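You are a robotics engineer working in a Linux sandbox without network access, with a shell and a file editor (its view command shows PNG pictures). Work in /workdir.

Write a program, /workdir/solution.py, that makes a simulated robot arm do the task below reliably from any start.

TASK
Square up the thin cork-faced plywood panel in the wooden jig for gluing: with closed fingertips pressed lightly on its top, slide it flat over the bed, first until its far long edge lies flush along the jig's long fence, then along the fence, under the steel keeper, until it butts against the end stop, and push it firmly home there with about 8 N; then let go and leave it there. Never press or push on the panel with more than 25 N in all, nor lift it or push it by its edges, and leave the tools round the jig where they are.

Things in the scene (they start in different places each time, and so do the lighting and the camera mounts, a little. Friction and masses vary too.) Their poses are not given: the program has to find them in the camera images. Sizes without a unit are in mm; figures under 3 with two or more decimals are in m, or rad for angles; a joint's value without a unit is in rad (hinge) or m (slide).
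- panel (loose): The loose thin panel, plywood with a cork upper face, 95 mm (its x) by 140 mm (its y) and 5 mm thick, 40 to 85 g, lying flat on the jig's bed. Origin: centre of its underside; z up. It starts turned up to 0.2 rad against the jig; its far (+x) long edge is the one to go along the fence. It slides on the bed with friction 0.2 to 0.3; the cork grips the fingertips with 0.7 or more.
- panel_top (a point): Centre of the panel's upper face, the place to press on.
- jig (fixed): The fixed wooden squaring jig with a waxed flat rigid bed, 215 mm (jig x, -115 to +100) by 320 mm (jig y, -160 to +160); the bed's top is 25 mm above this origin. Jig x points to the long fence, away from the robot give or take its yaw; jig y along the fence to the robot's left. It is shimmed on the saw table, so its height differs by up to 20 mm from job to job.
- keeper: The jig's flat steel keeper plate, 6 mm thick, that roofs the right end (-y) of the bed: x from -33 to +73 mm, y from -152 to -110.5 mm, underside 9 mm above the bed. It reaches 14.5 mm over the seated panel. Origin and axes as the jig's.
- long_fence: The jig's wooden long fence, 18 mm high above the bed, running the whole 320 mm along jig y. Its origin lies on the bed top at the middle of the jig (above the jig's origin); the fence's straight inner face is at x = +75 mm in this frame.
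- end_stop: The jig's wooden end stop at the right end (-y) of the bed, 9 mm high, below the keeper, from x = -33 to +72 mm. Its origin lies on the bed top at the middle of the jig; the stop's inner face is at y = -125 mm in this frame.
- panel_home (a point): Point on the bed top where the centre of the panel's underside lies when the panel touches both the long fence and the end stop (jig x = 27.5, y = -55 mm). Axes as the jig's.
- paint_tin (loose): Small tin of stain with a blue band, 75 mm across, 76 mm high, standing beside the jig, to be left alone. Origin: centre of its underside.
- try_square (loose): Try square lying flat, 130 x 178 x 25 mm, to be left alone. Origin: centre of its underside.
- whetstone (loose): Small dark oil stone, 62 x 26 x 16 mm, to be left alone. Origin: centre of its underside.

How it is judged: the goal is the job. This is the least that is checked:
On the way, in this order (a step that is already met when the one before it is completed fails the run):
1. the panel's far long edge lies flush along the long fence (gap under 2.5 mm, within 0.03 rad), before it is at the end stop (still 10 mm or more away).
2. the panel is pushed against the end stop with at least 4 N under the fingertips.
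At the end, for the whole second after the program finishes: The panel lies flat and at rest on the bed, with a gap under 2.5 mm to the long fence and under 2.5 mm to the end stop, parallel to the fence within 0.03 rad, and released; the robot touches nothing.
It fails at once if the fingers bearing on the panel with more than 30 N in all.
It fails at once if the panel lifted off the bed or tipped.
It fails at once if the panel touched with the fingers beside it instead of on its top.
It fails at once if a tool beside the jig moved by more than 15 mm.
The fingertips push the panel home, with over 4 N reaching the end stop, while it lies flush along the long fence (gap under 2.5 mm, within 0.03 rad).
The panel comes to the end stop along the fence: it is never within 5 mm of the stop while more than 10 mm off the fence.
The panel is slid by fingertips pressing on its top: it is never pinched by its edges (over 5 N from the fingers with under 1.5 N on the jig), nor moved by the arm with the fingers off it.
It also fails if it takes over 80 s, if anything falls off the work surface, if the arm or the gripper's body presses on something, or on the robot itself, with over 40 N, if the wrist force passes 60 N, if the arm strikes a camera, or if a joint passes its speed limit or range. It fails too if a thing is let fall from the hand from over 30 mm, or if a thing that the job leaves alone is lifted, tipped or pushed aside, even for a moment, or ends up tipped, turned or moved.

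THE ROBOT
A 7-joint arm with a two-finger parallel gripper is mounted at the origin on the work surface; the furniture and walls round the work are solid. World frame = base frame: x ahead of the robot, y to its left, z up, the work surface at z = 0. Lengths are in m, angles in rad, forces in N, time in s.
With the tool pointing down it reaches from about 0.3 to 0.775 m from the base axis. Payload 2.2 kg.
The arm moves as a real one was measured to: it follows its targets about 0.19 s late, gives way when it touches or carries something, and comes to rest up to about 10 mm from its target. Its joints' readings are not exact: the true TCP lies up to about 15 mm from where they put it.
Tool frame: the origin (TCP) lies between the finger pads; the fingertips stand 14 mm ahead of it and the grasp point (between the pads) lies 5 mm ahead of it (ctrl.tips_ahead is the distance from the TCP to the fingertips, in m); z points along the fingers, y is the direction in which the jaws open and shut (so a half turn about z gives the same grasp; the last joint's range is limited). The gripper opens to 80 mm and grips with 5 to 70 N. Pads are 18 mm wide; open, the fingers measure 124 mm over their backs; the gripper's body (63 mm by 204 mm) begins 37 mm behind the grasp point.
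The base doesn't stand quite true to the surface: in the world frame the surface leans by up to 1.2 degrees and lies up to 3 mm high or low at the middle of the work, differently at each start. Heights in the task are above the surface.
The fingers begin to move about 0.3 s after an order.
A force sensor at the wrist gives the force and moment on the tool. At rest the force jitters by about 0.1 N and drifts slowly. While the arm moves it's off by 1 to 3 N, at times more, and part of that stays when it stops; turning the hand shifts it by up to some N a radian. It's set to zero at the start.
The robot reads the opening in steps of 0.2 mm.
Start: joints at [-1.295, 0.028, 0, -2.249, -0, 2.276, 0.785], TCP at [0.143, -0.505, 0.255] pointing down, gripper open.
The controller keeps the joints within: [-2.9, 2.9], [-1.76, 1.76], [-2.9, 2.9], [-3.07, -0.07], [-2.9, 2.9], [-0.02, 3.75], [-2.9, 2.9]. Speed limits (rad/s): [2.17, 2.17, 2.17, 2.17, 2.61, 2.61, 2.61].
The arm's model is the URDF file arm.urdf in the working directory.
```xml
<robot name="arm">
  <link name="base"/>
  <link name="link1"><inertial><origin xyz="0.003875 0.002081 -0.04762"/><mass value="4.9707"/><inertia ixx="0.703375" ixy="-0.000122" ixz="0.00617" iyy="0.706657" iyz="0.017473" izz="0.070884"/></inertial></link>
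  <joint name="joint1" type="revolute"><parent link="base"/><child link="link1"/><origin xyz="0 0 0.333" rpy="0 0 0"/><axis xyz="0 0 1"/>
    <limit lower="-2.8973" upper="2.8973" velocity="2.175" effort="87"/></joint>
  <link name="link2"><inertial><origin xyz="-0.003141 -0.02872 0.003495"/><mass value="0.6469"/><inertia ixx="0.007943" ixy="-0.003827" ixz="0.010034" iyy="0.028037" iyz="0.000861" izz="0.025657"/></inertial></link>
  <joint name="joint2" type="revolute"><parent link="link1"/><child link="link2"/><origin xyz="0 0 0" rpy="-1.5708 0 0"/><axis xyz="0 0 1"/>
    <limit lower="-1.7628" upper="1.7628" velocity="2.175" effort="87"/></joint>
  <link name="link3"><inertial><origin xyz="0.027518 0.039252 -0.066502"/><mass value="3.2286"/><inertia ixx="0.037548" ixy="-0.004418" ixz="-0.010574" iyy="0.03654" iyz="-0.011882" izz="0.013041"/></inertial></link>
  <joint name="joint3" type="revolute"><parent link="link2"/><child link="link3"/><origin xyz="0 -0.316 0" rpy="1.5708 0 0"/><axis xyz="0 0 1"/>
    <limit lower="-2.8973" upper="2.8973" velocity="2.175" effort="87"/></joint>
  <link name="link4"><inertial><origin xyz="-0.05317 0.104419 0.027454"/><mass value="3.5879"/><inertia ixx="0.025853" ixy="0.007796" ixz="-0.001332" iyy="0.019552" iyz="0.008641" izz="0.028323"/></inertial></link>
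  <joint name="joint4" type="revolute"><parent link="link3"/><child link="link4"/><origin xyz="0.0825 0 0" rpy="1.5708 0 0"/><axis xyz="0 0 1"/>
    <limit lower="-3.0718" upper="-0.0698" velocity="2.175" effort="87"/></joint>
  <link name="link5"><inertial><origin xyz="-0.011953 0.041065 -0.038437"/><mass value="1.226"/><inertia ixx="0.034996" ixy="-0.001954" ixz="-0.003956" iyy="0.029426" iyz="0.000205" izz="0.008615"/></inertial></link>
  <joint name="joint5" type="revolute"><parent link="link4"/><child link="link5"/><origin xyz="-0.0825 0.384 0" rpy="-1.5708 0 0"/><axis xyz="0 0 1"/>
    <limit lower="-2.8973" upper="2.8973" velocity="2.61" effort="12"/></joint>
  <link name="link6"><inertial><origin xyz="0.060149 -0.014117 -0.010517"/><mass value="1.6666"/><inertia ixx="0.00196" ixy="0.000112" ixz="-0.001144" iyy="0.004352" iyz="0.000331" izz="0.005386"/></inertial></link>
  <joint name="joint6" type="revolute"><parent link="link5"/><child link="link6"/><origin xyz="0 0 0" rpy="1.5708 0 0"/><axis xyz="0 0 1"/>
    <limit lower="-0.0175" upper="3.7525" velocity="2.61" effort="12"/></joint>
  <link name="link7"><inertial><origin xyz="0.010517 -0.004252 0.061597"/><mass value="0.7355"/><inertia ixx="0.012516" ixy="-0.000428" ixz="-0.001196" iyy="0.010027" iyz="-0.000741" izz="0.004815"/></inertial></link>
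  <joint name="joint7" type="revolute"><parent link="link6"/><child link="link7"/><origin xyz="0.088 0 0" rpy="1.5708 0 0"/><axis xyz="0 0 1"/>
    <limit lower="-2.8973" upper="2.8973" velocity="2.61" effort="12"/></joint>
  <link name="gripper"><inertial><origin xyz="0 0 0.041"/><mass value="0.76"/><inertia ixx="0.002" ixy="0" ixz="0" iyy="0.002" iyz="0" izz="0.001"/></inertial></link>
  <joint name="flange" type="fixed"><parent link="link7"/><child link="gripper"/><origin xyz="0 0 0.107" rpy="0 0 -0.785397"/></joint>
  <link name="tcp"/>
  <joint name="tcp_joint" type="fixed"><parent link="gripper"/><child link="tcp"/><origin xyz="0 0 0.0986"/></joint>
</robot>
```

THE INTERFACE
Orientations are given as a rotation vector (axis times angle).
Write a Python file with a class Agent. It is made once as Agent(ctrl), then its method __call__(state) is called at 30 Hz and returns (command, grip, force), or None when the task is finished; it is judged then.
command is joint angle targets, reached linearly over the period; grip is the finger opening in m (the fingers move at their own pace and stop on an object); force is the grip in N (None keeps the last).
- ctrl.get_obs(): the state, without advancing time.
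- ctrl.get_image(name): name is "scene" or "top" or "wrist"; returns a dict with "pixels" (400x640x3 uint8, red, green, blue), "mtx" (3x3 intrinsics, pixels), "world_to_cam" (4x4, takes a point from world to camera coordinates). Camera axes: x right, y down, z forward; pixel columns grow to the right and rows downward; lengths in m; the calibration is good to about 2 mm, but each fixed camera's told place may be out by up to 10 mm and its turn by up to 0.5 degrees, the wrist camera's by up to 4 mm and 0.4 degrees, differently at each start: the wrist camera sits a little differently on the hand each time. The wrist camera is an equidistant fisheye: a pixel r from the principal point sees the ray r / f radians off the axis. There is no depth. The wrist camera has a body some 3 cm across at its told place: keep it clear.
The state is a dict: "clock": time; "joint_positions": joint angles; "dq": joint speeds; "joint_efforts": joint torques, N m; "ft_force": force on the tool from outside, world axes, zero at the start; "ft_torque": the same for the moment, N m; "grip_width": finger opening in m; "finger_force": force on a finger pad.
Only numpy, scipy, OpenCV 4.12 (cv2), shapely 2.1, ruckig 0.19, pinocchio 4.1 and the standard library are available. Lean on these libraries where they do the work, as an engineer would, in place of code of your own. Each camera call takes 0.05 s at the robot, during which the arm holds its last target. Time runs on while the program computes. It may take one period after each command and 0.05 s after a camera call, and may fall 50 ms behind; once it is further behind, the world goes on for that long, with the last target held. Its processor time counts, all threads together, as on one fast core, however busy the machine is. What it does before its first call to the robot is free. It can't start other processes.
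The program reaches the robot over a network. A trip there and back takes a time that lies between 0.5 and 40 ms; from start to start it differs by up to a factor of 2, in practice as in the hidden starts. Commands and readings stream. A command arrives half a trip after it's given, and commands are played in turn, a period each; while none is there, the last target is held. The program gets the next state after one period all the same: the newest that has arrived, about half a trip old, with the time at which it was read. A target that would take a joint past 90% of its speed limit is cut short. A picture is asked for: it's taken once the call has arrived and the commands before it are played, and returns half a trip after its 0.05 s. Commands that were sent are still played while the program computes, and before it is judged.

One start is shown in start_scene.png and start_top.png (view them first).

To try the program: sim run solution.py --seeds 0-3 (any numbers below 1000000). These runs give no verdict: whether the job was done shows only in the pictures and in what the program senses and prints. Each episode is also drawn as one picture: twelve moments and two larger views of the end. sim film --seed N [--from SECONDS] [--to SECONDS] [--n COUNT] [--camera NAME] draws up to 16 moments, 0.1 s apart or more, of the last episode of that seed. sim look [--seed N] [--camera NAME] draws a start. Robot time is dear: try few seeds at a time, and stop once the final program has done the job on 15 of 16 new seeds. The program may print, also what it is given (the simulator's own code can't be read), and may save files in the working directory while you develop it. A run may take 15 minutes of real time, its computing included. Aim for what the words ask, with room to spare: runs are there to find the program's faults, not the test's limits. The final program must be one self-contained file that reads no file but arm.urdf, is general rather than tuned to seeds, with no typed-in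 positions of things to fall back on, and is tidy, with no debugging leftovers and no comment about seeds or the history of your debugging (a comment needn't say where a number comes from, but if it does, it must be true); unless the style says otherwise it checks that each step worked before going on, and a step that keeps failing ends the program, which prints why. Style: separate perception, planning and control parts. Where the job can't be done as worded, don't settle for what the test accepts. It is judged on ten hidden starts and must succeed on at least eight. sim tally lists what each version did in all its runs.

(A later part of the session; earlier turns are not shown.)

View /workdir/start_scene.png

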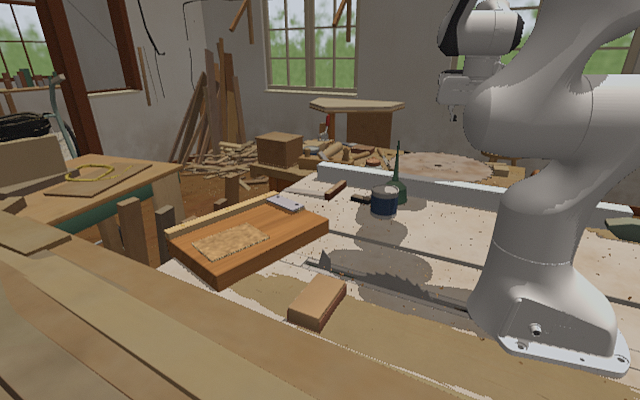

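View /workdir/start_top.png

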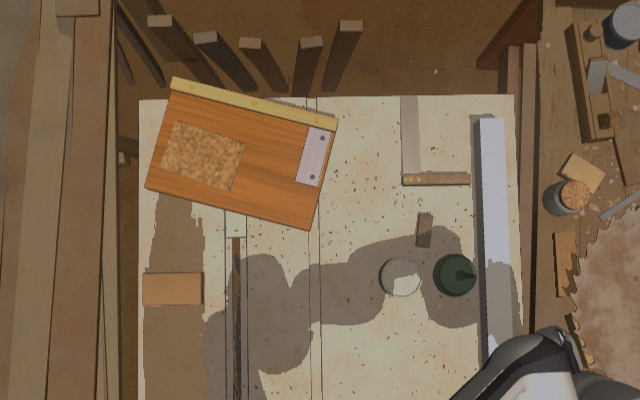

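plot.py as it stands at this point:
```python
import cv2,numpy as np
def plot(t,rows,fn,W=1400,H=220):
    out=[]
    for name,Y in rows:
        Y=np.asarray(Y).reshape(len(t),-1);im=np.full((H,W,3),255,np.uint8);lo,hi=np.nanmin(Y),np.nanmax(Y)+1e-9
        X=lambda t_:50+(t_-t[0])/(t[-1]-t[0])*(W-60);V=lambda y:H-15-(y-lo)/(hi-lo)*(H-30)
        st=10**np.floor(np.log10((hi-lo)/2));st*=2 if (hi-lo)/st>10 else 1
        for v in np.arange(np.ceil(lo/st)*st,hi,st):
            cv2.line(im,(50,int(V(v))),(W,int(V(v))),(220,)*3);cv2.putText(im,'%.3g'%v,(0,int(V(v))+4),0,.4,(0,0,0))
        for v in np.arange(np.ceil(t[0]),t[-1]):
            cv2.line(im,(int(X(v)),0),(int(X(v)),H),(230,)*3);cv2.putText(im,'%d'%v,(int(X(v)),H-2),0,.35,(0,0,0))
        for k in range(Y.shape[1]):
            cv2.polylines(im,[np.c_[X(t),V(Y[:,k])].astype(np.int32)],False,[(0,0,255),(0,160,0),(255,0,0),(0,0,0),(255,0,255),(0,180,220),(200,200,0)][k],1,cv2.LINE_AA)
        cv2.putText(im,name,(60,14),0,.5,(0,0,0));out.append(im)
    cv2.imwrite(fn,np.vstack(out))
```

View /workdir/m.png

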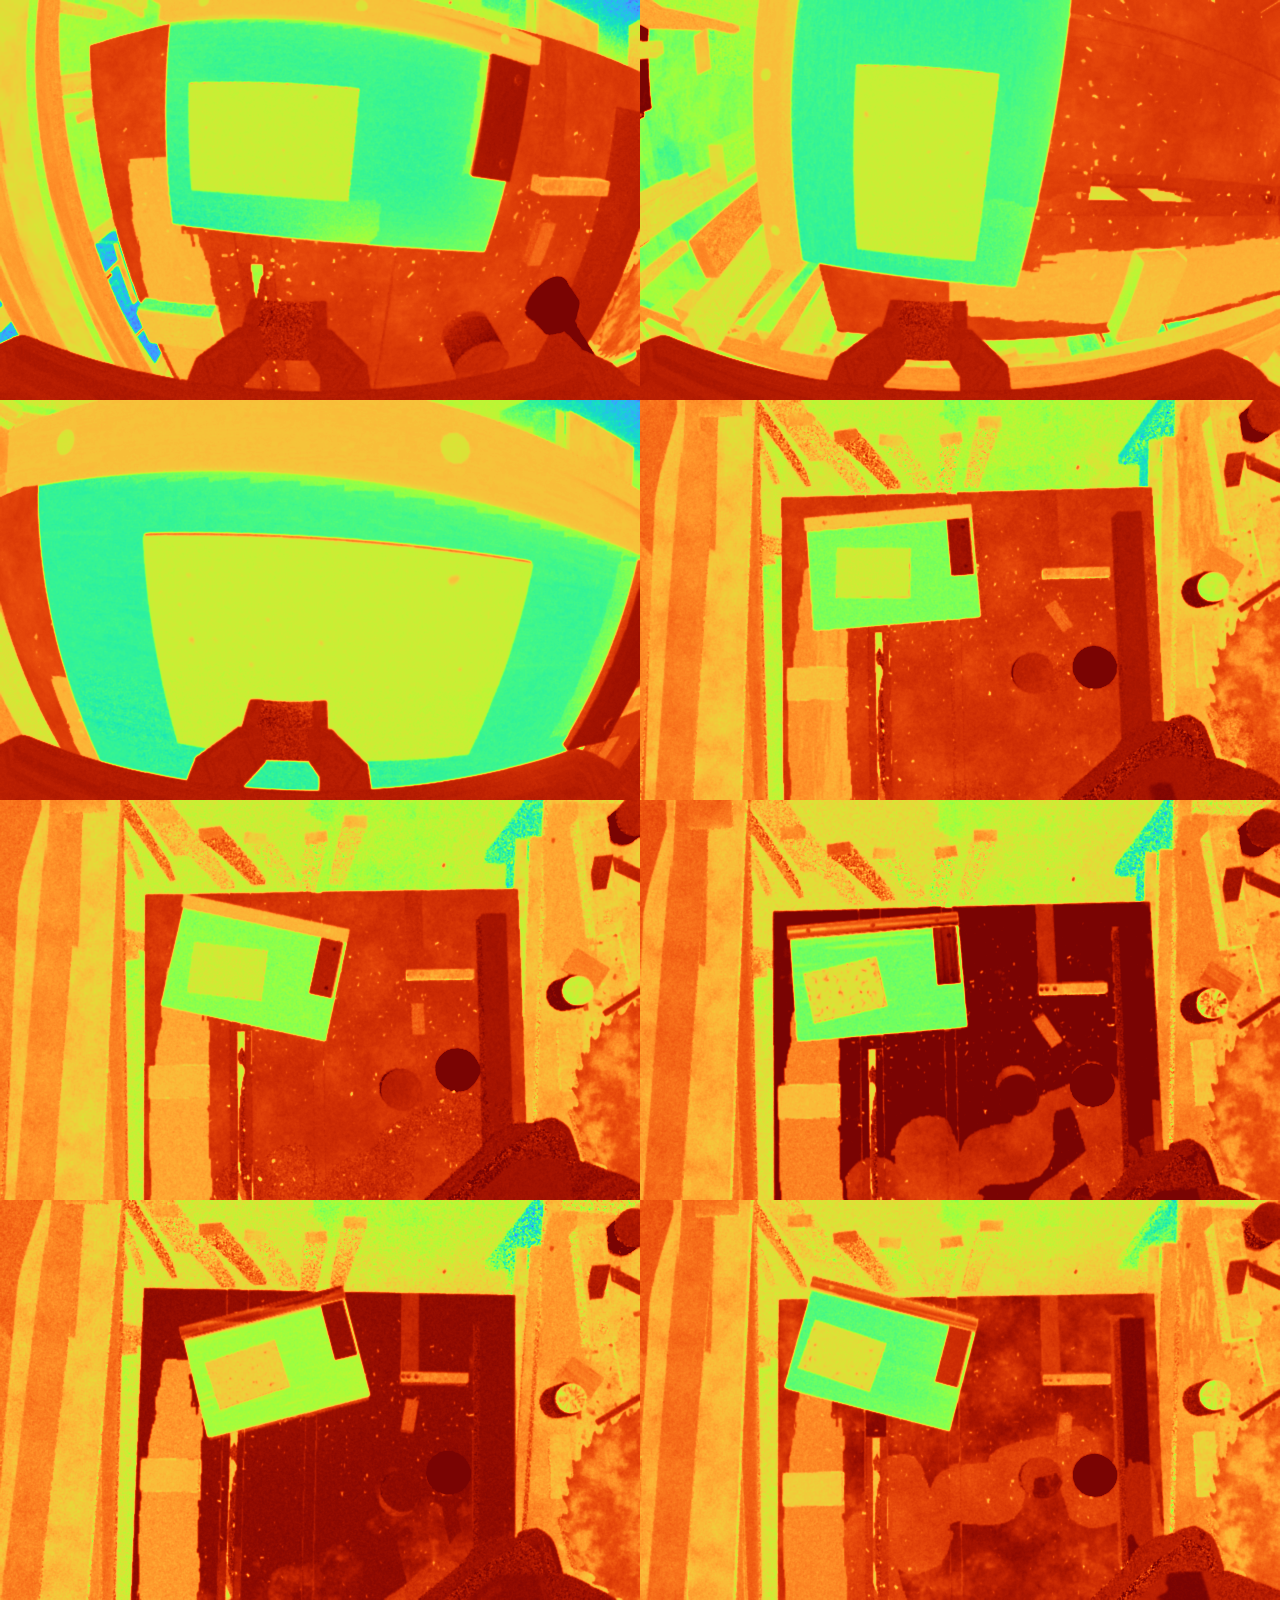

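```bash
cd /workdir; cat > solution.py <<'E'
"""Square up a cork-faced panel in a jig by sliding it under closed fingertips.

Perception fits the known outlines of the jig and the panel to camera images, planning turns the
fit into tool poses and contact forces, and control moves the arm and regulates those forces.
The Agent runs the steps and checks each one. Units are m, rad, N and s.
"""
from collections import deque
from dataclasses import dataclass
from itertools import product

import cv2
import numpy as np
import pinocchio as pin
import ruckig
import shapely
from scipy.ndimage import gaussian_filter1d, map_coordinates
from scipy.optimize import least_squares

cv2.setNumThreads(1)


class StepFailed(Exception):
    """A step did not have the effect it should have had."""


# --------------------------------------------------------------------------------------------
# Geometry. The jig frame has its origin on the bed's top, at the middle of the jig.
# --------------------------------------------------------------------------------------------

def planar_pose(x, y, yaw, z=0.0):
    return pin.SE3(pin.rpy.rpyToMatrix(0.0, 0.0, float(yaw)), np.array([x, y, z], float))


def transform(pose, points):
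    return points @ pose.rotation.T + pose.translation


def yaw_of(pose):
    return np.arctan2(pose.rotation[1, 0], pose.rotation[0, 0])


@dataclass(frozen=True)
class Box:
    """Axis-aligned box given by its (low, high) bounds."""
    x: tuple
    y: tuple
    z: tuple

    def corners(self):
        return np.array(list(product(self.x, self.y, self.z)))

    def silhouette(self, sides, eye, spacing=0.004):
        """Points and outward normals along the named sides ("-x", ...), seen from `eye` above."""
        points, normals = [], []
        for side in sides:
            axis, sign = "xy".index(side[1]), 1 if side[0] == "+" else -1
            level = (self.x, self.y)[axis][sign > 0]
            low, high = (self.y, self.x)[axis]
            along = np.arange(low + spacing, high - spacing / 2, spacing)
            edge = np.zeros((len(along), 3))
            edge[:, axis], edge[:, 1 - axis] = level, along
            edge[:, 2] = self.z[0] if sign * (eye[axis] - level) > 0 else self.z[1]
            points.append(edge)
            normals.append(np.tile(sign * np.eye(3)[axis], (len(along), 1)))
        return np.vstack(points), np.vstack(normals)


BED = Box((-0.115, 0.100), (-0.160, 0.160), (-0.025, 0.0))
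FENCE = Box((0.075, 0.100), (-0.160, 0.160), (0.0, 0.018))
KEEPER = Box((-0.033, 0.073), (-0.152, -0.1105), (0.009, 0.015))
STOP = Box((-0.033, 0.072), (-0.152, -0.125), (0.0, 0.009))
PANEL = Box((-0.0475, 0.0475), (-0.070, 0.070), (0.0, 0.005))
HOME = np.array([FENCE.x[0] - PANEL.x[1], STOP.y[1] - PANEL.y[0]])


@dataclass(frozen=True)
class Scene:
    """The jig's pose in the world and the panel's pose in the jig."""
    jig: pin.SE3
    panel: pin.SE3

    @property
    def skew(self):
        return yaw_of(self.panel)

    @property
    def fence_gap(self):
        """Widest gap between the panel's far edge and the fence."""
        corners = PANEL.corners()
        return FENCE.x[0] - transform(self.panel, corners[corners[:, 0] > 0])[:, 0].min()

    @property
    def stop_gap(self):
        """Widest gap between the panel's leading edge and the end stop."""
        corners = PANEL.corners()
        return transform(self.panel, corners[corners[:, 1] < 0])[:, 1].max() - STOP.y[1]

    def __str__(self):
        return (f"fence gap {1e3 * self.fence_gap:.1f} mm, stop gap {1e3 * self.stop_gap:.1f} mm, "
                f"skew {self.skew:.3f} rad")


# --------------------------------------------------------------------------------------------
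# Perception
# --------------------------------------------------------------------------------------------

REACH = ((0.25, 0.80), (-0.55, 0.55))   # world x and y over which the jig is searched for
MEAN_SHIM = 0.010
MIN_HUE_SLOPE = 0.012                   # per pixel, for a step in hue to count as an edge


class Picture:
    """A calibrated image reduced to a hue, log(green / red).

    This hue hardly changes in shadow, and is lower on the bed than on all that borders on it.
    """

    def __init__(self, ctrl, camera):
        image = ctrl.get_image(camera)
        rgb = cv2.GaussianBlur(image["pixels"].astype(np.float32), (0, 0), 0.6) + 2.0
        self.hue = np.log(rgb[..., 1] / rgb[..., 0])
        self.mtx = np.array(image["mtx"], float)
        self.world_to_cam = pin.SE3(np.array(image["world_to_cam"], float))
        self.eye = self.world_to_cam.inverse().translation.copy()
        self.fisheye = camera == "wrist"

    def project(self, points):
        """Pixel (column, row) of world points."""
        rays = transform(self.world_to_cam, points)
        if self.fisheye:
            radius = np.maximum(np.linalg.norm(rays[..., :2], axis=-1, keepdims=True), 1e-9)
            plane = rays[..., :2] / radius * np.arctan2(radius, rays[..., 2:])
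        else:
            plane = rays[..., :2] / rays[..., 2:]
        return plane @ self.mtx[:2, :2].T + self.mtx[:2, 2]

    def sample(self, pixels):
        """Hue at the pixels; NaN where the image shows nothing of the scene."""
        return map_coordinates(self.hue, [pixels[..., 1], pixels[..., 0]], order=1, cval=np.nan)

    def blank_hand(self, tips):
        """Blank the fingers and the gripper's body, which reach in from the image's bottom."""
        margin = np.array([[0.016, -0.038, 0.0], [0.016, 0.038, 0.0], [-0.006, 0.0, 0.0]])
        left, right, body = self.project(transform(tips, margin)).astype(int)
        self.hue[min(left[1], right[1]):, left[0]:right[0]] = np.nan
        self.hue[body[1]:] = np.nan


def jig_outline(eye):
    """Borders of the bed in the jig frame, with normals that point away from the bare bed."""
    rim, outward = BED.silhouette(("-x", "-y", "+y"), eye)
    before_fence = rim[:, 0] < FENCE.x[0]
    fence, off_fence = FENCE.silhouette(("-x",), eye)
    keeper, off_keeper = KEEPER.silhouette(("-x", "+y"), eye)
    return (np.vstack([rim[before_fence], fence, keeper]),
            np.vstack([outward[before_fence], -off_fence, -off_keeper]))


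def panel_outline(eye):
    """Borders of the panel in its own frame, with normals that point away from the bare bed."""
    points, outward = PANEL.silhouette(("-x", "+x", "-y", "+y"), eye)
    return points, -outward


def match_outline(picture, plane, outline, x_range, y_range, max_yaw, cell=0.003):
    """Search a plane for an outline. Returns its best pose in the plane and a score up to 1."""
    points, normals = outline(np.array([0.0, 0.0, 1.0]))
    pad = int(np.linalg.norm(points[:, :2], axis=1).max() / cell) + 2
    xs, ys = (np.arange(low - pad * cell, high + (pad + 1) * cell, cell)
              for low, high in (x_range, y_range))
    grid = np.stack(np.meshgrid(xs, ys, [np.median(points[:, 2])], indexing="ij"), -1)[:, :, 0]
    hue = cv2.GaussianBlur(picture.sample(picture.project(transform(plane, grid))), (5, 5), 1.0)
    slope = np.nan_to_num(np.dstack(np.gradient(hue)))
    slope /= np.linalg.norm(slope, axis=2, keepdims=True) + MIN_HUE_SLOPE

    best_pose, best_score = None, -np.inf
    for yaw in np.arange(-max_yaw, max_yaw, 0.025):
        turn = planar_pose(0, 0, yaw)
        cells = np.rint(transform(turn, points)[:, :2] / cell).astype(int) + pad
        template = np.zeros((2 * pad + 1, 2 * pad + 1, 2), np.float32)
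        template[cells[:, 0], cells[:, 1]] = transform(turn, normals)[:, :2] / len(points)
        _, score, _, (col, row) = cv2.minMaxLoc(cv2.matchTemplate(slope, template, cv2.TM_CCORR))
        if score > best_score:
            best_pose, best_score = planar_pose(xs[row + pad], ys[col + pad], yaw), score
    return best_pose, best_score


def borders_bare_bed(points, normals, eye, panel):
    """Which outline points have a strip of bare bed in view beside them (all in the jig frame)."""
    def cast(p):
        return (eye + (p - eye) * eye[2] / (eye[2] - p[:, 2:]))[:, :2]

    solids = [FENCE.corners(), KEEPER.corners(), STOP.corners(), transform(panel, PANEL.corners())]
    hidden = shapely.union_all([shapely.MultiPoint(cast(s)).convex_hull for s in solids])
    bare = shapely.MultiPoint(cast(BED.corners())).convex_hull - hidden
    return np.all([shapely.contains_xy(bare, cast(points - width * normals))
                   for width in (0.0005, 0.003, 0.007)], axis=0)


def find_edges(picture, points, normals, reach):
    """Look for the steepest rise in hue within `reach` pixels across each world outline point.

    Returns the edge pixels, the unit normals in the image, and whether each edge was found.
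    """
    pixels = picture.project(points)
    tangents = picture.project(points + 1e-3 * np.cross([0.0, 0.0, 1.0], normals)) - pixels
    across = np.c_[-tangents[:, 1], tangents[:, 0]] / np.linalg.norm(tangents, axis=1)[:, None]
    step = 0.25
    offsets = np.arange(-reach, reach + step, step)
    profiles = picture.sample(pixels[:, None] + offsets[:, None] * across[:, None])
    slopes = gaussian_filter1d(profiles, 0.8 / step, axis=1, order=1, mode="nearest") / step
    found = slopes.max(axis=1) > MIN_HUE_SLOPE
    return pixels + offsets[slopes.argmax(axis=1), None] * across, across, found


def refine_scene(picture, guess, position_sigma):
    """Fit the jig and the panel lying on it to the edges in a wrist picture.

    `position_sigma` is how far the jig's guessed position may be out.
    """
    prior = 3.0 / np.r_[[position_sigma] * 3, 0.015, 0.015, 0.03]

    def scene_at(v):
        return Scene(guess.jig * pin.SE3(pin.exp3(v[3:6]), v[:3]), guess.panel * planar_pose(*v[6:]))

    def match_edges(scene, outline, in_jig, reach):
        in_world = scene.jig * in_jig
        points, normals = outline(in_world.actInv(picture.eye))
        edges, across, keep = find_edges(picture, transform(in_world, points),
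                                         normals @ in_world.rotation.T, reach)
        keep &= borders_bare_bed(transform(in_jig, points), normals @ in_jig.rotation.T,
                                 scene.jig.actInv(picture.eye), scene.panel)
        return points[keep], edges[keep], across[keep]

    def edge_errors(v, matches):
        scene = scene_at(v)
        return [np.sum((picture.project(transform(pose, points)) - edges) * across, axis=1)
                for pose, (points, edges, across)
                in zip((scene.jig, scene.jig * scene.panel), matches)]

    def residuals(v, matches):
        return np.concatenate([*edge_errors(v, matches), prior * v[:6], 10.0 * v[6:]])

    fit = np.zeros(9)
    for reach in (14, 8, 4):
        scene = scene_at(fit)
        matches = [match_edges(scene, jig_outline, pin.SE3.Identity(), reach),
                   match_edges(scene, panel_outline, scene.panel, reach)]
        fit = least_squares(residuals, fit, args=(matches,), loss="soft_l1", f_scale=reach / 8,
                            x_scale=0.01, max_nfev=25).x
    for name, errors in zip(("jig", "panel"), edge_errors(fit, matches)):
        if np.sum(np.abs(errors) < 1.5) < max(12, 0.6 * len(errors)):
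            raise StepFailed(f"the {name}'s outline does not fit the wrist image")
    return scene_at(fit)


def locate_jig(picture):
    """Rough pose of the jig from the top camera."""
    plane = planar_pose(0, 0, 0, MEAN_SHIM - BED.z[0])
    pose, score = match_outline(picture, plane, jig_outline, *REACH, max_yaw=0.8)
    if score < 0.5:
        raise StepFailed(f"no jig in the top image (best match {score:.2f})")
    return plane * pose


def locate_scene(picture, rough_jig):
    """Poses of the jig and the panel from a wrist picture that shows the whole jig."""
    slack = (-0.045, 0.045)
    candidates = []
    for height in (-0.016, 0.0, 0.016):
        plane = rough_jig * planar_pose(0, 0, 0, height)
        pose, score = match_outline(picture, plane, jig_outline, slack, slack, max_yaw=0.075)
        candidates.append((score, plane * pose))
    jig = max(candidates, key=lambda candidate: candidate[0])[1]
    panel, score = match_outline(picture, jig, panel_outline,
                                 (BED.x[0] + 0.03, HOME[0] + 0.006),
                                 (HOME[1] - 0.006, BED.y[1] - 0.03), max_yaw=0.4)
    if score < 0.2:
        raise StepFailed(f"no panel on the jig's bed (best match {score:.2f})")
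    return refine_scene(picture, Scene(jig, panel), position_sigma=0.02)


# --------------------------------------------------------------------------------------------
# Planning. A load is the force of the fingertips on the panel, in the jig's axes.
# --------------------------------------------------------------------------------------------

BED_FRICTION = 0.25
SLIDE_PRESS = 10.0
HOME_PRESS = 19.0                       # enough for the cork to carry the push home
HOME_PUSH = 8.0                         # at the end stop, after the bed's friction
FORCE_LIMIT = 24.5

# Sideways loads exceed the bed's friction, yet stay below the cork's 0.7 of the press.
REST_LOAD = np.array([0.0, 0.0, -SLIDE_PRESS])
SQUARING_LOAD = SLIDE_PRESS * np.array([0.55, 0.0, -1.0])
GUIDING_LOAD = SLIDE_PRESS * np.array([0.25, 0.0, -1.0])
HOME_LOAD = np.array([1.5, -(HOME_PUSH + BED_FRICTION * HOME_PRESS), -HOME_PRESS])
PARTING_LOAD = np.array([0.3, -0.3, -1.0])

SURVEY_HEIGHT = 0.20
HOVER_HEIGHT = 0.020
TOUCH_SLACK = 0.012                     # how far a contact may be from where it was seen to be
GAP_TOLERANCE = 0.0018
CLOSE_UP_GAP_TOLERANCE = 0.004          # from close up the fence hides the gap itself
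SKEW_TOLERANCE = 0.015


def tips_over(jig, point, turn=0.0):
    """World (x, y, z, yaw) of the fingertips, pointing down at a point in the jig frame."""
    return np.r_[jig.act(np.array(point, float)), yaw_of(jig) + turn]


def survey_pose(jig):
    """From here the wrist camera sees the whole jig and looks down the fence's face."""
    return tips_over(jig, (-0.01, 0.0, SURVEY_HEIGHT))


def hover_pose(scene):
    """Above the middle of the panel, square to it."""
    above = scene.panel.translation + [0.0, 0.0, PANEL.z[1] + HOVER_HEIGHT]
    return tips_over(scene.jig, above, scene.skew)


def travel_home(scene):
    """Distances the panel's centre has to go to the fence and to the end stop."""
    return (HOME - scene.panel.translation[:2]) * [1, -1]


def is_flush(scene, tolerance):
    return abs(scene.fence_gap) < tolerance and abs(scene.skew) < SKEW_TOLERANCE


def is_seated(scene):
    return is_flush(scene, GAP_TOLERANCE) and abs(scene.stop_gap) < GAP_TOLERANCE


# --------------------------------------------------------------------------------------------
# Control. Motions are generators that update the arm's target and yield once a period.
# --------------------------------------------------------------------------------------------

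PERIOD = 1 / 30
GRIP_FORCE = 40.0
COLLISION_FORCE = 12.0
ADMITTANCE = 0.004                      # m/s of the target per N of force error
SLIDE_SPEED = 0.022
CREEP_SPEED = 0.007
CREEP_ZONE = 0.010
TO_FENCE, TO_STOP = np.array([1.0, 0.0, 0.0]), np.array([0.0, -1.0, 0.0])


def periods(duration):
    return range(round(duration / PERIOD))


class Arm:
    """Kinematics, force sensing and free motion. The target is the fingertips' (x, y, z, yaw)."""

    def __init__(self, tips_ahead, state):
        self.model = pin.buildModelFromUrdf("arm.urdf")
        tcp = self.model.frames[self.model.getFrameId("tcp")]
        placement = tcp.placement * planar_pose(0, 0, 0, tips_ahead)
        self.frame = self.model.addFrame(
            pin.Frame("tips", tcp.parentJoint, placement, pin.FrameType.OP_FRAME))
        self.data = self.model.createData()
        self.readings = deque(maxlen=12)
        self.bias = np.zeros(3)
        self.sense(state)
        self.command = np.array(state["joint_positions"], float)
        self.target = np.r_[self.tips.translation, yaw_of(self.tips)]

    def forward(self, joints):
        pin.framesForwardKinematics(self.model, self.data, np.array(joints, float))
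        return self.data.oMf[self.frame].copy()

    def sense(self, state):
        self.tips = self.forward(state["joint_positions"])
        self.opening = state["grip_width"]
        self.readings.append(np.array(state["ft_force"], float))

    @property
    def force(self):
        """Smoothed force on the tool, in world axes."""
        return np.mean(list(self.readings)[-3:], axis=0) - self.bias

    def joint_command(self):
        """Joint angles for the target, with the elbow drawn to the upright plane."""
        rotation = pin.rpy.rpyToMatrix(np.pi, 0.0, self.target[3])
        for _ in range(3):
            pose = self.forward(self.command)
            error = np.r_[self.target[:3] - pose.translation, pin.log3(rotation @ pose.rotation.T)]
            jacobian = pin.computeFrameJacobian(self.model, self.data, self.command, self.frame,
                                                pin.LOCAL_WORLD_ALIGNED)
            posture = -0.05 * self.command[2] * np.eye(7)[2]
            step = posture + np.linalg.pinv(jacobian, rcond=1e-3) @ (error - jacobian @ posture)
            self.command = np.clip(self.command + step, self.model.lowerPositionLimit + 0.05,
                                   self.model.upperPositionLimit - 0.05)
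        return self.command

    def wait(self, duration):
        for _ in periods(duration):
            yield

    def tare(self):
        """Come to rest and zero the force; the tool must be touching nothing."""
        yield from self.wait(0.8)
        self.bias = np.mean(self.readings, axis=0)

    def move_to(self, goal, speed=0.25, guarded=True):
        """Straight, jerk-limited move; a guarded one stops if the tool runs into something."""
        request, path = ruckig.InputParameter(4), ruckig.Trajectory(4)
        request.current_position, request.target_position = list(self.target), list(goal)
        request.max_velocity = [speed] * 3 + [0.8]
        request.max_acceleration = [0.35] * 3 + [1.5]
        request.max_jerk = [1.5] * 3 + [6.0]
        request.synchronization = ruckig.Synchronization.Phase
        ruckig.Ruckig(4).calculate(request, path)
        for time in np.arange(PERIOD, path.duration + PERIOD, PERIOD):
            if guarded and np.linalg.norm(self.force) > COLLISION_FORCE:
                raise StepFailed("the tool ran into something")
            self.target = np.array(path.at_time(min(time, path.duration))[0])
            yield

    def settle_at(self, goal):
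        """Move to the goal, then trim the target to take out the arm's resting error."""
        yield from self.move_to(goal, speed=0.15)
        yield from self.wait(0.3)
        for _ in periods(0.8):
            self.target[:3] += 2.0 * PERIOD * (goal[:3] - self.tips.translation)
            yield

    def lift(self):
        goal = self.target.copy()
        goal[2] = self.tips.translation[2] + HOVER_HEIGHT
        yield from self.move_to(goal, speed=0.05, guarded=False)


class Slider:
    """Force-controlled motion of the fingertips on the panel, in the jig's axes."""

    def __init__(self, arm, jig):
        self.arm, self.jig = arm, jig
        self.setpoint = np.zeros(3)

    @property
    def position(self):
        return self.jig.actInv(self.arm.tips.translation)

    @property
    def load(self):
        return -self.jig.rotation.T @ self.arm.force

    def regulate(self, direction=None, speed=0.0):
        """Track the load setpoint for one period; along `direction` go at `speed` instead."""
        if np.linalg.norm(self.load) > FORCE_LIMIT:
            raise StepFailed("the force on the panel reached its limit")
        velocity = np.clip(ADMITTANCE * (self.setpoint - self.load), -SLIDE_SPEED, SLIDE_SPEED)
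        if direction is not None:
            velocity += (speed - velocity @ direction) * direction
        self.arm.target[:3] += self.jig.rotation @ velocity * PERIOD

    def touch_down(self):
        """Lower the fingertips until they rest on the panel's top."""
        for _ in periods(2 * (HOVER_HEIGHT + TOUCH_SLACK) / CREEP_SPEED):
            height = self.position[2] - PANEL.z[1]
            if self.load[2] < -2.5 and height < TOUCH_SLACK:
                self.setpoint = np.array([0.0, 0.0, self.load[2]])
                return
            if height < -TOUCH_SLACK or np.linalg.norm(self.load) > SLIDE_PRESS:
                break
            self.arm.target[2] -= CREEP_SPEED * PERIOD
            yield
        raise StepFailed("the panel's top was not felt where it was seen")

    def apply(self, load, ramp, hold=0.0, max_travel=0.015):
        """Ramp to a load and hold it, as long as the fingertips stay about where they are."""
        start = self.position
        ramp_loads = np.linspace(self.setpoint, load, len(periods(ramp)))
        for setpoint in [*ramp_loads, *(load for _ in periods(hold))]:
            if np.linalg.norm(self.position - start) > max_travel:
                raise StepFailed("the fingertips slid on when they should have been held up")
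            self.setpoint = setpoint
            self.regulate()
            yield

    def slide_until_blocked(self, direction, distance, obstacle, turn=0.0):
        """Slide until an obstacle about `distance` ahead resists, turning the hand on the way."""
        start, start_yaw = self.position, self.arm.target[3]
        drags, speed, advance = [], 0.0, 0.0
        for _ in periods(abs(distance) / SLIDE_SPEED + 8.0):
            gone = (self.position - start) @ direction
            push = self.load @ direction
            near = distance - gone < CREEP_ZONE
            if gone > 0.003 and not near:
                drags.append(push)
            drag = np.median(drags) if drags else BED_FRICTION * SLIDE_PRESS
            if near and push > drag + 1.5:
                self.setpoint = self.setpoint + (push - self.setpoint @ direction) * direction
                return
            if push > SLIDE_PRESS:
                raise StepFailed(f"the panel jammed on its way to the {obstacle}")
            if gone > distance + TOUCH_SLACK:
                break
            speed += np.clip((CREEP_SPEED if near else SLIDE_SPEED) - speed, -0.003, 0.0015)
            advance += speed * PERIOD
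            self.arm.target[3] = start_yaw + turn * min(advance / max(distance, CREEP_ZONE), 1.0)
            self.regulate(direction, speed)
            yield
        raise StepFailed(f"the {obstacle} was not felt where it was seen")

    def release(self):
        """Ease off, leaning into the corner to the last so as not to drag the panel, and lift."""
        for _ in periods(4.0):
            press = -self.load[2]
            if press < 1.0:
                break
            error = PARTING_LOAD * [press, press, 0.0] - self.load
            velocity = np.clip(2 * ADMITTANCE * error, -SLIDE_SPEED, SLIDE_SPEED)
            velocity[2] = np.interp(press, [3.0, HOME_PRESS], [CREEP_SPEED, 2 * CREEP_SPEED])
            self.arm.target[:3] += self.jig.rotation @ velocity * PERIOD
            yield
        yield from self.arm.lift()


# --------------------------------------------------------------------------------------------
# The job
# --------------------------------------------------------------------------------------------

ATTEMPTS = 3
LAST_ATTEMPT_START = 50.0
DEADLINE = 73.0


class Agent:
    def __init__(self, ctrl):
        self.ctrl = ctrl
        self.arm = Arm(ctrl.tips_ahead, ctrl.get_obs())
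        self.clock = 0.0
        self.jig = None
        self.job = self.run()

    def __call__(self, state):
        self.clock = state["clock"]
        self.arm.sense(state)
        try:
            next(self.job)
        except StopIteration:
            return None
        return self.arm.joint_command(), 0.0, GRIP_FORCE

    def run(self):
        for attempt in range(1, ATTEMPTS + 1):
            try:
                scene = yield from self.survey()
                yield from self.seat_panel(scene)
                scene = yield from self.survey()
                if not is_seated(scene):
                    raise StepFailed(f"the released panel is not seated ({scene})")
                print(f"Panel seated: {scene}.")
                return
            except StepFailed as failure:
                print(f"Attempt {attempt} failed: {failure}.")
            if self.clock > LAST_ATTEMPT_START:
                print("Giving up: no time for another attempt.")
                return
        print("Giving up: every attempt failed.")

    def wrist_picture(self):
        picture = Picture(self.ctrl, "wrist")
        picture.blank_hand(self.arm.tips)
        return picture

    def survey(self):
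        """Measure the jig and the panel from above the jig."""
        if self.jig is None:
            self.jig = locate_jig(Picture(self.ctrl, "top"))
        yield from self.arm.move_to(survey_pose(self.jig))
        yield from self.arm.tare()
        scene = locate_scene(self.wrist_picture(), self.jig)
        self.jig = scene.jig
        return scene

    def seat_panel(self, scene):
        """Go to the panel and slide it home; let go of it whatever the outcome."""
        if self.arm.opening > 0.003:
            raise StepFailed("the fingers did not close")
        yield from self.arm.settle_at(hover_pose(scene))
        yield from self.arm.tare()
        slider = Slider(self.arm, scene.jig)
        try:
            for _ in self.slide_home(slider, scene):
                if self.clock > DEADLINE:
                    raise StepFailed("time ran out")
                yield
        except StepFailed:
            yield from slider.release()
            raise
        yield from slider.release()

    def slide_home(self, slider, scene):
        yield from slider.touch_down()
        scene = yield from self.square_to_fence(slider, scene)
        yield from slider.apply(GUIDING_LOAD, ramp=0.5)
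        yield from slider.slide_until_blocked(TO_STOP, travel_home(scene)[1], "end stop")
        yield from slider.apply(HOME_LOAD, ramp=1.5, hold=1.5)
        push, press = -slider.load[1:]
        at_stop = push - BED_FRICTION * press
        if at_stop < 0.75 * HOME_PUSH:
            raise StepFailed(f"only about {at_stop:.1f} N reached the end stop")
        print(f"Pushed home with about {at_stop:.1f} N, {np.linalg.norm(slider.load):.1f} N in all.")

    def square_to_fence(self, slider, scene):
        """Bring the panel flush to the fence. Returns the scene as seen there."""
        start = slider.position
        yield from slider.apply(REST_LOAD, ramp=0.7, hold=0.5)
        yield from slider.slide_until_blocked(TO_FENCE, travel_home(scene)[0], "fence", -scene.skew)
        for _ in range(ATTEMPTS):
            yield from slider.apply(SQUARING_LOAD, ramp=0.4, hold=1.2)
            x, y, _ = scene.panel.translation + slider.position - start
            seen = refine_scene(self.wrist_picture(), Scene(scene.jig, planar_pose(x, y, 0.0)),
                                position_sigma=0.003)
            if is_flush(seen, CLOSE_UP_GAP_TOLERANCE):
                return seen
        raise StepFailed(f"the panel does not lie flush along the fence ({seen})")
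E
cat > t1.py <<'E'
import pickle,glob,time
from solution import *
np.set_printoptions(precision=4,suppress=True)
d=pickle.load(open(glob.glob('data/e*')[0],'rb'))
class C:
    def __init__(s,i):s.i=i
    def get_image(s,n):return s.i
t=time.time();j=locate_jig(Picture(C(d['top']),'top'));print(j.translation,yaw_of(j),time.time()-t)
for f in ['pics/look_%d.png'%k for k in range(1,7)]+['start_top.png']:
    p=Picture(C(dict(d['top'],pixels=cv2.imread(f)[...,::-1])),'top');q,s=match_outline(p,planar_pose(0,0,0,.035),jig_outline,*REACH,.8);print(q.translation,yaw_of(q),s)
for k,(im,st) in enumerate(d['w'][:5]):
    a=Arm(.0136,st);p=Picture(C(im),'wrist');p.blank_hand(a.tips);t=time.time()
    s=locate_scene(p,j) if k<3 else refine_scene(p,s0,.003)
    if k==0:s0=s;print(np.isnan(p.hue).any(1).argmax(),np.isnan(p.hue).all(1).argmax(),np.where(np.isnan(p.hue[310]))[0][[0,-1]])
    print(s,s.jig.translation,pin.rpy.matrixToRpy(s.jig.rotation),'%.2f'%(time.time()-t),a.tips.actInv(p.eye),s.jig.actInv(a.tips.translation))
E
python t1.py
```

```text
[ 0.559 -0.073  0.035] -0.12499999999999944 0.4438669681549072
[ 0.559 -0.073  0.   ] -0.12499999999999944 0.8104152679443359
[ 0.508 -0.019  0.   ] 0.07500000000000073 0.6840822696685791
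[ 0.508 -0.028  0.   ] -0.22499999999999953 0.7489619255065918
[0.493 0.008 0.   ] 0.07500000000000073 0.8644140958786011
[ 0.532 -0.049  0.   ] -0.24999999999999958 0.776279628276825
[ 0.52  -0.061  0.   ] 0.2500000000000009 0.7642830610275269
[ 0.535 -0.004  0.   ] -0.24999999999999958 0.8201206922531128
267 315 [193 395]
fence gap 54.4 mm, stop gap 120.2 mm, skew 0.021 rad [ 0.5731 -0.0937  0.0504] [-0.0143 -0.015  -0.1075] 0.11 [ 0.0794  0.0097 -0.0929] [-0.0568  0.0264  0.1594]
fence gap 55.0 mm, stop gap 120.8 mm, skew 0.025 rad [ 0.5727 -0.0916  0.0502] [-0.0076 -0.0129 -0.1079] 0.11 [ 0.0793  0.0097 -0.0929] [-0.0932  0.0229  0.1016]
fence gap 55.5 mm, stop gap 98.7 mm, skew 0.020 rad [ 0.5817 -0.0693  0.0516] [-0.016  -0.0067 -0.1039] 0.11 [ 0.0794  0.0097 -0.0929] [-0.0492  0.0614  0.1175]
fence gap 55.4 mm, stop gap 119.9 mm, skew 0.024 rad [ 0.5734 -0.0886  0.0509] [-0.0183 -0.0159 -0.1045] 0.02 [ 0.0794  0.0097 -0.0929] [-0.0426  0.0783  0.0321]
fence gap 53.1 mm, stop gap 119.8 mm, skew 0.018 rad [ 0.5732 -0.0879  0.0507] [-0.0173 -0.0109 -0.103 ] 0.02 [ 0.0794  0.0097 -0.0929] [-0.0408  0.0784  0.0048]
```

```bash
cd /workdir; sed -i 's/slack = (-0.045, 0.045)/slack = (-0.06, 0.06)/' solution.py; cat > hook.txt <<'E'

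import pickle
_A=Agent;_rs=refine_scene;_D={'fits':[],'ims':[]}
def refine_scene(p,g,position_sigma):
    s=_rs(p,g,position_sigma);print('  fit',s,s.jig.translation.round(4),pin.rpy.matrixToRpy(s.jig.rotation).round(3));_D['fits'].append((s.jig.homogeneous,s.panel.homogeneous));return s
_si=Slider.__init__;_S=[None]
def _i(s,a,j): _si(s,a,j);_S[0]=s
Slider.__init__=_i
class _C:
    def __init__(s,c): s.c=c;s.tips_ahead=c.tips_ahead;s.get_obs=c.get_obs
    def get_image(s,n): i=s.c.get_image(n);_D['ims'].append((n,i,s.st));return i
class Agent(_A):
    def __init__(s,c): super().__init__(_C(c));s.L=[]
    def __call__(s,st):
        s.ctrl.st=st;r=super().__call__(st);S=_S[0]
        if S: s.L.append(np.r_[st['clock'],S.position,S.load,S.setpoint,S.jig.actInv(s.arm.target[:3]),pin.rpy.matrixToRpy(S.jig.rotation.T@s.arm.tips.rotation@np.diag([1.,-1,-1])),st['ft_torque'],st['ft_force']])
        if r is None:
            _D['L']=np.array(s.L);import time;n='data/r%d.pkl'%(abs(_D['ims'][0][1]['world_to_cam'][0,3])*1e6);print(n);pickle.dump(_D,open(n,'wb'))
        return r
E
cat > show.py <<'E'
import pickle,sys,cv2,numpy as np;from plot import plot
d=pickle.load(open(sys.argv[1],'rb'));L=d['L'];L=L[L[:,3]<.035]
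plot(L[:,0],[('pos',1e3*L[:,1:4]),('load',L[:,4:7]),('ratio',(np.hypot(L[:,4],L[:,5])/np.maximum(-L[:,6],3))),('cmd-pos',1e3*(L[:,10:13]-L[:,1:4])),('rpy',L[:,13:16])],'p.png')
I=[i['pixels'][...,::-1] for n,i,s in d['ims']][-4:];cv2.imwrite('m.png',np.vstack([np.hstack(I[:2]),np.hstack(I[2:])]))
E
cat solution.py hook.txt > dev.py; sim run dev.py --seeds 1 | tee out.txt; python show.py $(grep -o 'data/r.*pkl' out.txt)
```

View /workdir/p.png

View /workdir/m.png

```text
seed 1: ran (55.83 s, 0.61 s of it while the program computed)
  peaks (forces smoothed over 0.04 s; joint_speed as a share of its limit): {'wrist_N': 13.88, 'joint_speed': 0.31}
  printed:
      fit fence gap 54.5 mm, stop gap 120.2 mm, skew 0.021 rad [ 0.573  -0.0949  0.0497] [-0.014 -0.015 -0.11 ]
    Attempt 1 failed: the panel's outline does not fit the wrist image.
      fit fence gap 0.3 mm, stop gap 112.4 mm, skew 0.003 rad [ 0.5725 -0.0958  0.0489] [-0.015 -0.015 -0.113]
    Attempt 2 failed: the panel's outline does not fit the wrist image.
      fit fence gap -0.0 mm, stop gap 106.3 mm, skew 0.000 rad [ 0.5723 -0.0957  0.0489] [-0.016 -0.016 -0.112]
    Attempt 3 failed: the panel's outline does not fit the wrist image.
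    Giving up: no time for another attempt.
    data/r139896.pkl
seed 1 drawn, picture: /workdir/pics/film_3_1.png
1 run
```

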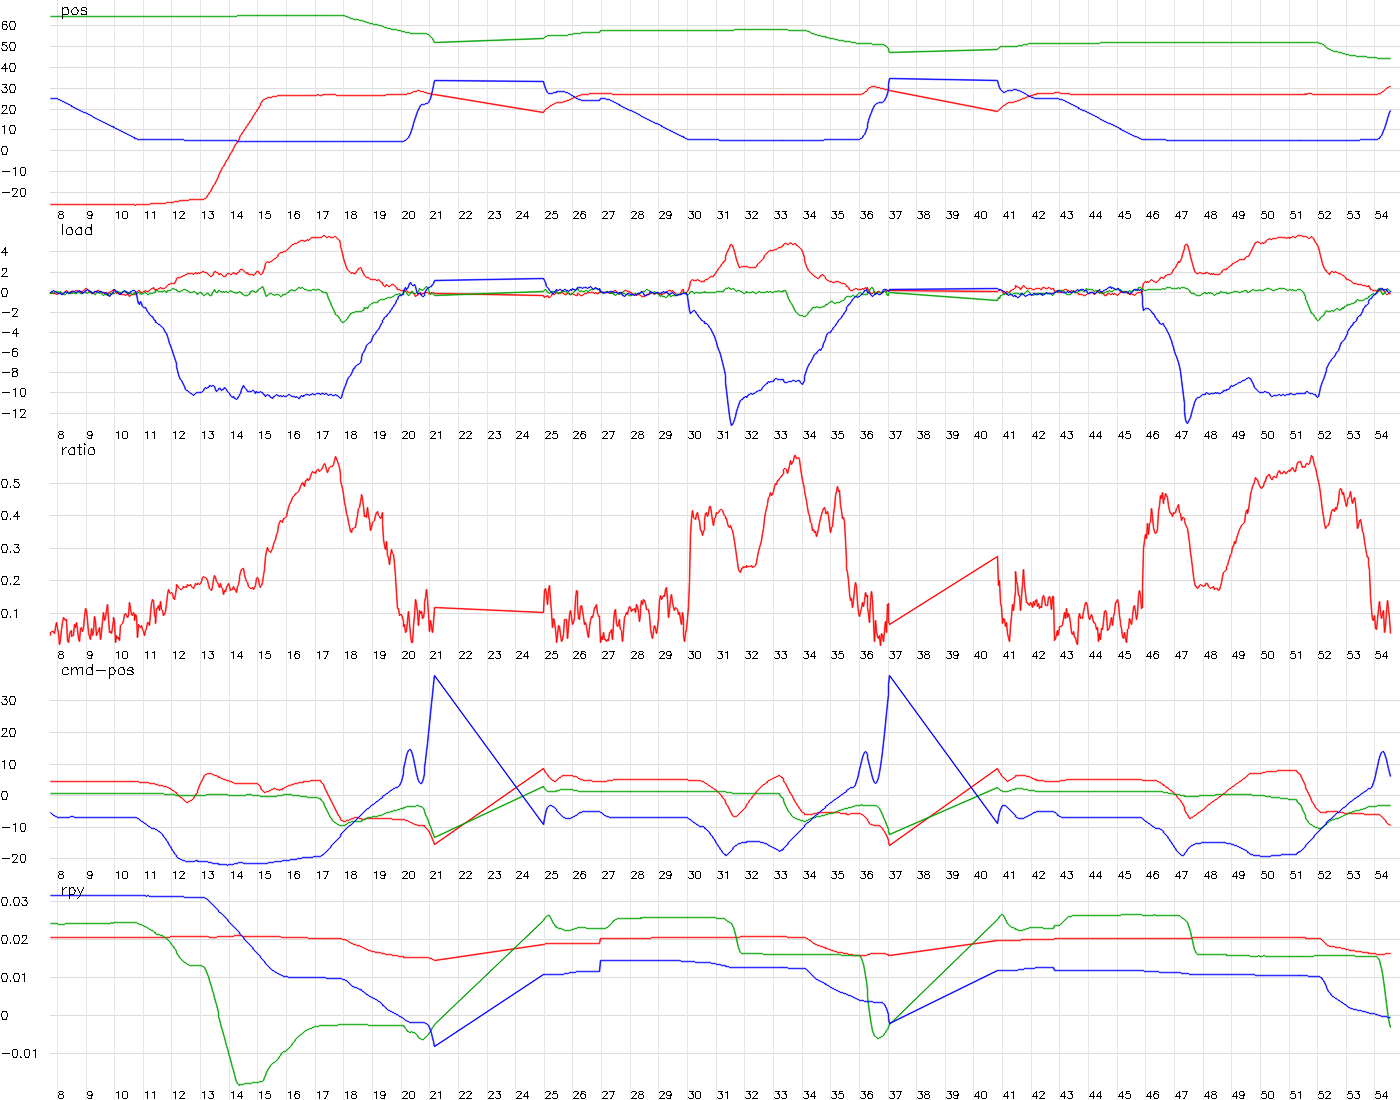

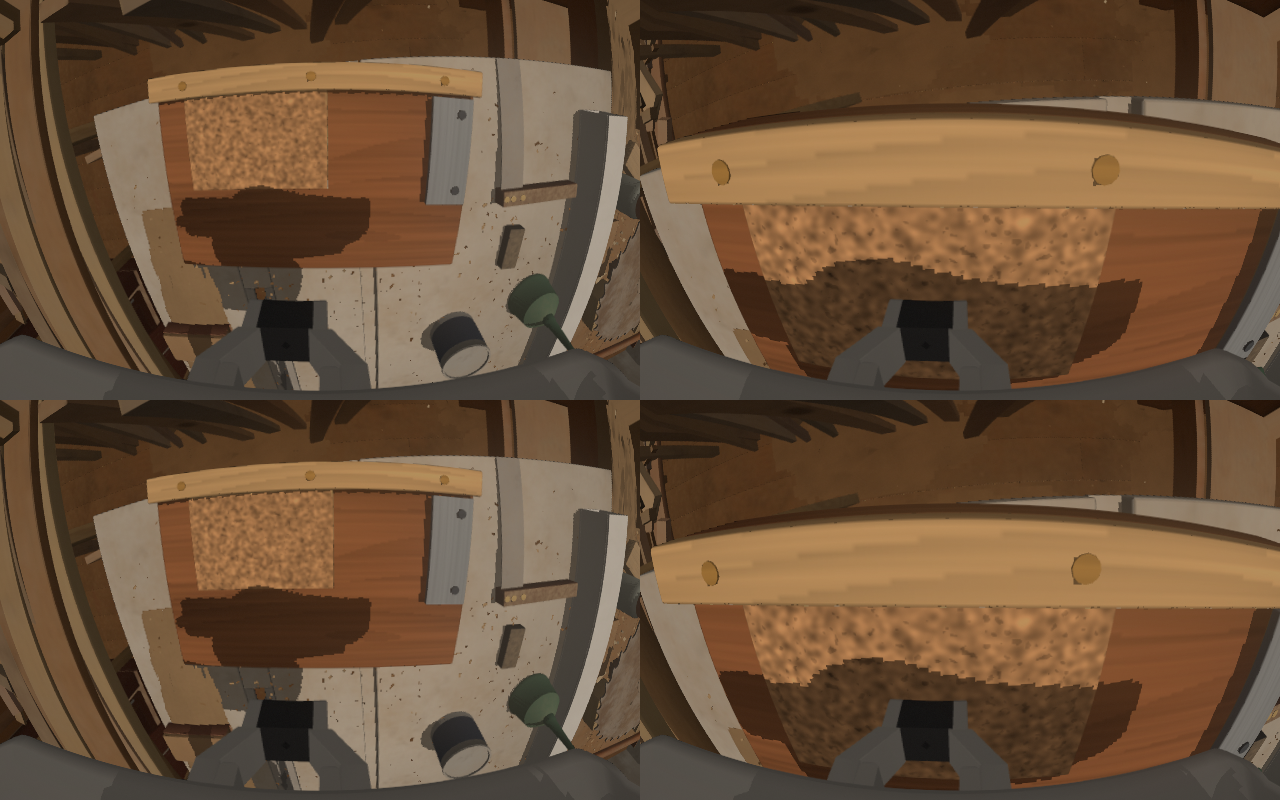

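```bash
cd /workdir; cat > t2.py <<'E'
import pickle,sys
src=open('solution.py').read().replace('''        if np.sum(np.abs(errors)''','''        print(name,len(errors),errors.round(1) if len(errors)<70 else errors.std())\n        if 0 and np.sum(np.abs(errors)''')
exec(src)
np.set_printoptions(precision=4,suppress=True,linewidth=200)
d=pickle.load(open(sys.argv[1],'rb'))
class C:
    def __init__(s,i):s.i=i
    def get_image(s,n):return s.i
j=locate_jig(Picture(C(d['ims'][0][1]),'top'))
for n,im,st in d['ims'][1:]:
    a=Arm(.0136,st);p=Picture(C(im),'wrist');p.blank_hand(a.tips);t=j.actInv(a.tips.translation)
    if t[2]>.1: s=locate_scene(p,j);j=s.jig
    else: s=refine_scene(p,Scene(j,planar_pose(t[0],t[1],0)),.003)
    print('=>',s,s.jig.translation,pin.rpy.matrixToRpy(s.jig.rotation))
E
python t2.py data/r139896.pkl
```

```text
jig 247 0.3560378235941011
panel 114 0.1829914052848426
=> fence gap 54.5 mm, stop gap 120.2 mm, skew 0.021 rad [ 0.573  -0.0949  0.0497] [-0.014  -0.0152 -0.1101]
jig 70 0.21650087201327808
panel 0 []
=> fence gap 0.8 mm, stop gap 120.0 mm, skew 0.000 rad [ 0.5732 -0.0936  0.0517] [-0.0074 -0.0152 -0.1052]
jig 148 0.3519867127325137
panel 80 0.15588143562216478
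=> fence gap 0.3 mm, stop gap 112.4 mm, skew 0.003 rad [ 0.5725 -0.0958  0.0489] [-0.0153 -0.0154 -0.1128]
jig 72 0.21434937144224397
panel 0 []
=> fence gap 0.6 mm, stop gap 112.9 mm, skew 0.000 rad [ 0.5729 -0.0941  0.0508] [-0.0027 -0.0157 -0.1077]
jig 149 0.34334133624199126
panel 80 0.1544465829176591
=> fence gap -0.0 mm, stop gap 106.3 mm, skew 0.000 rad [ 0.5723 -0.0957  0.0489] [-0.0155 -0.0161 -0.1121]
jig 73 0.24523412771231876
panel 0 []
=> fence gap 0.3 mm, stop gap 106.9 mm, skew 0.000 rad [ 0.5728 -0.0945  0.0505] [-0.0011 -0.0162 -0.1088]
```

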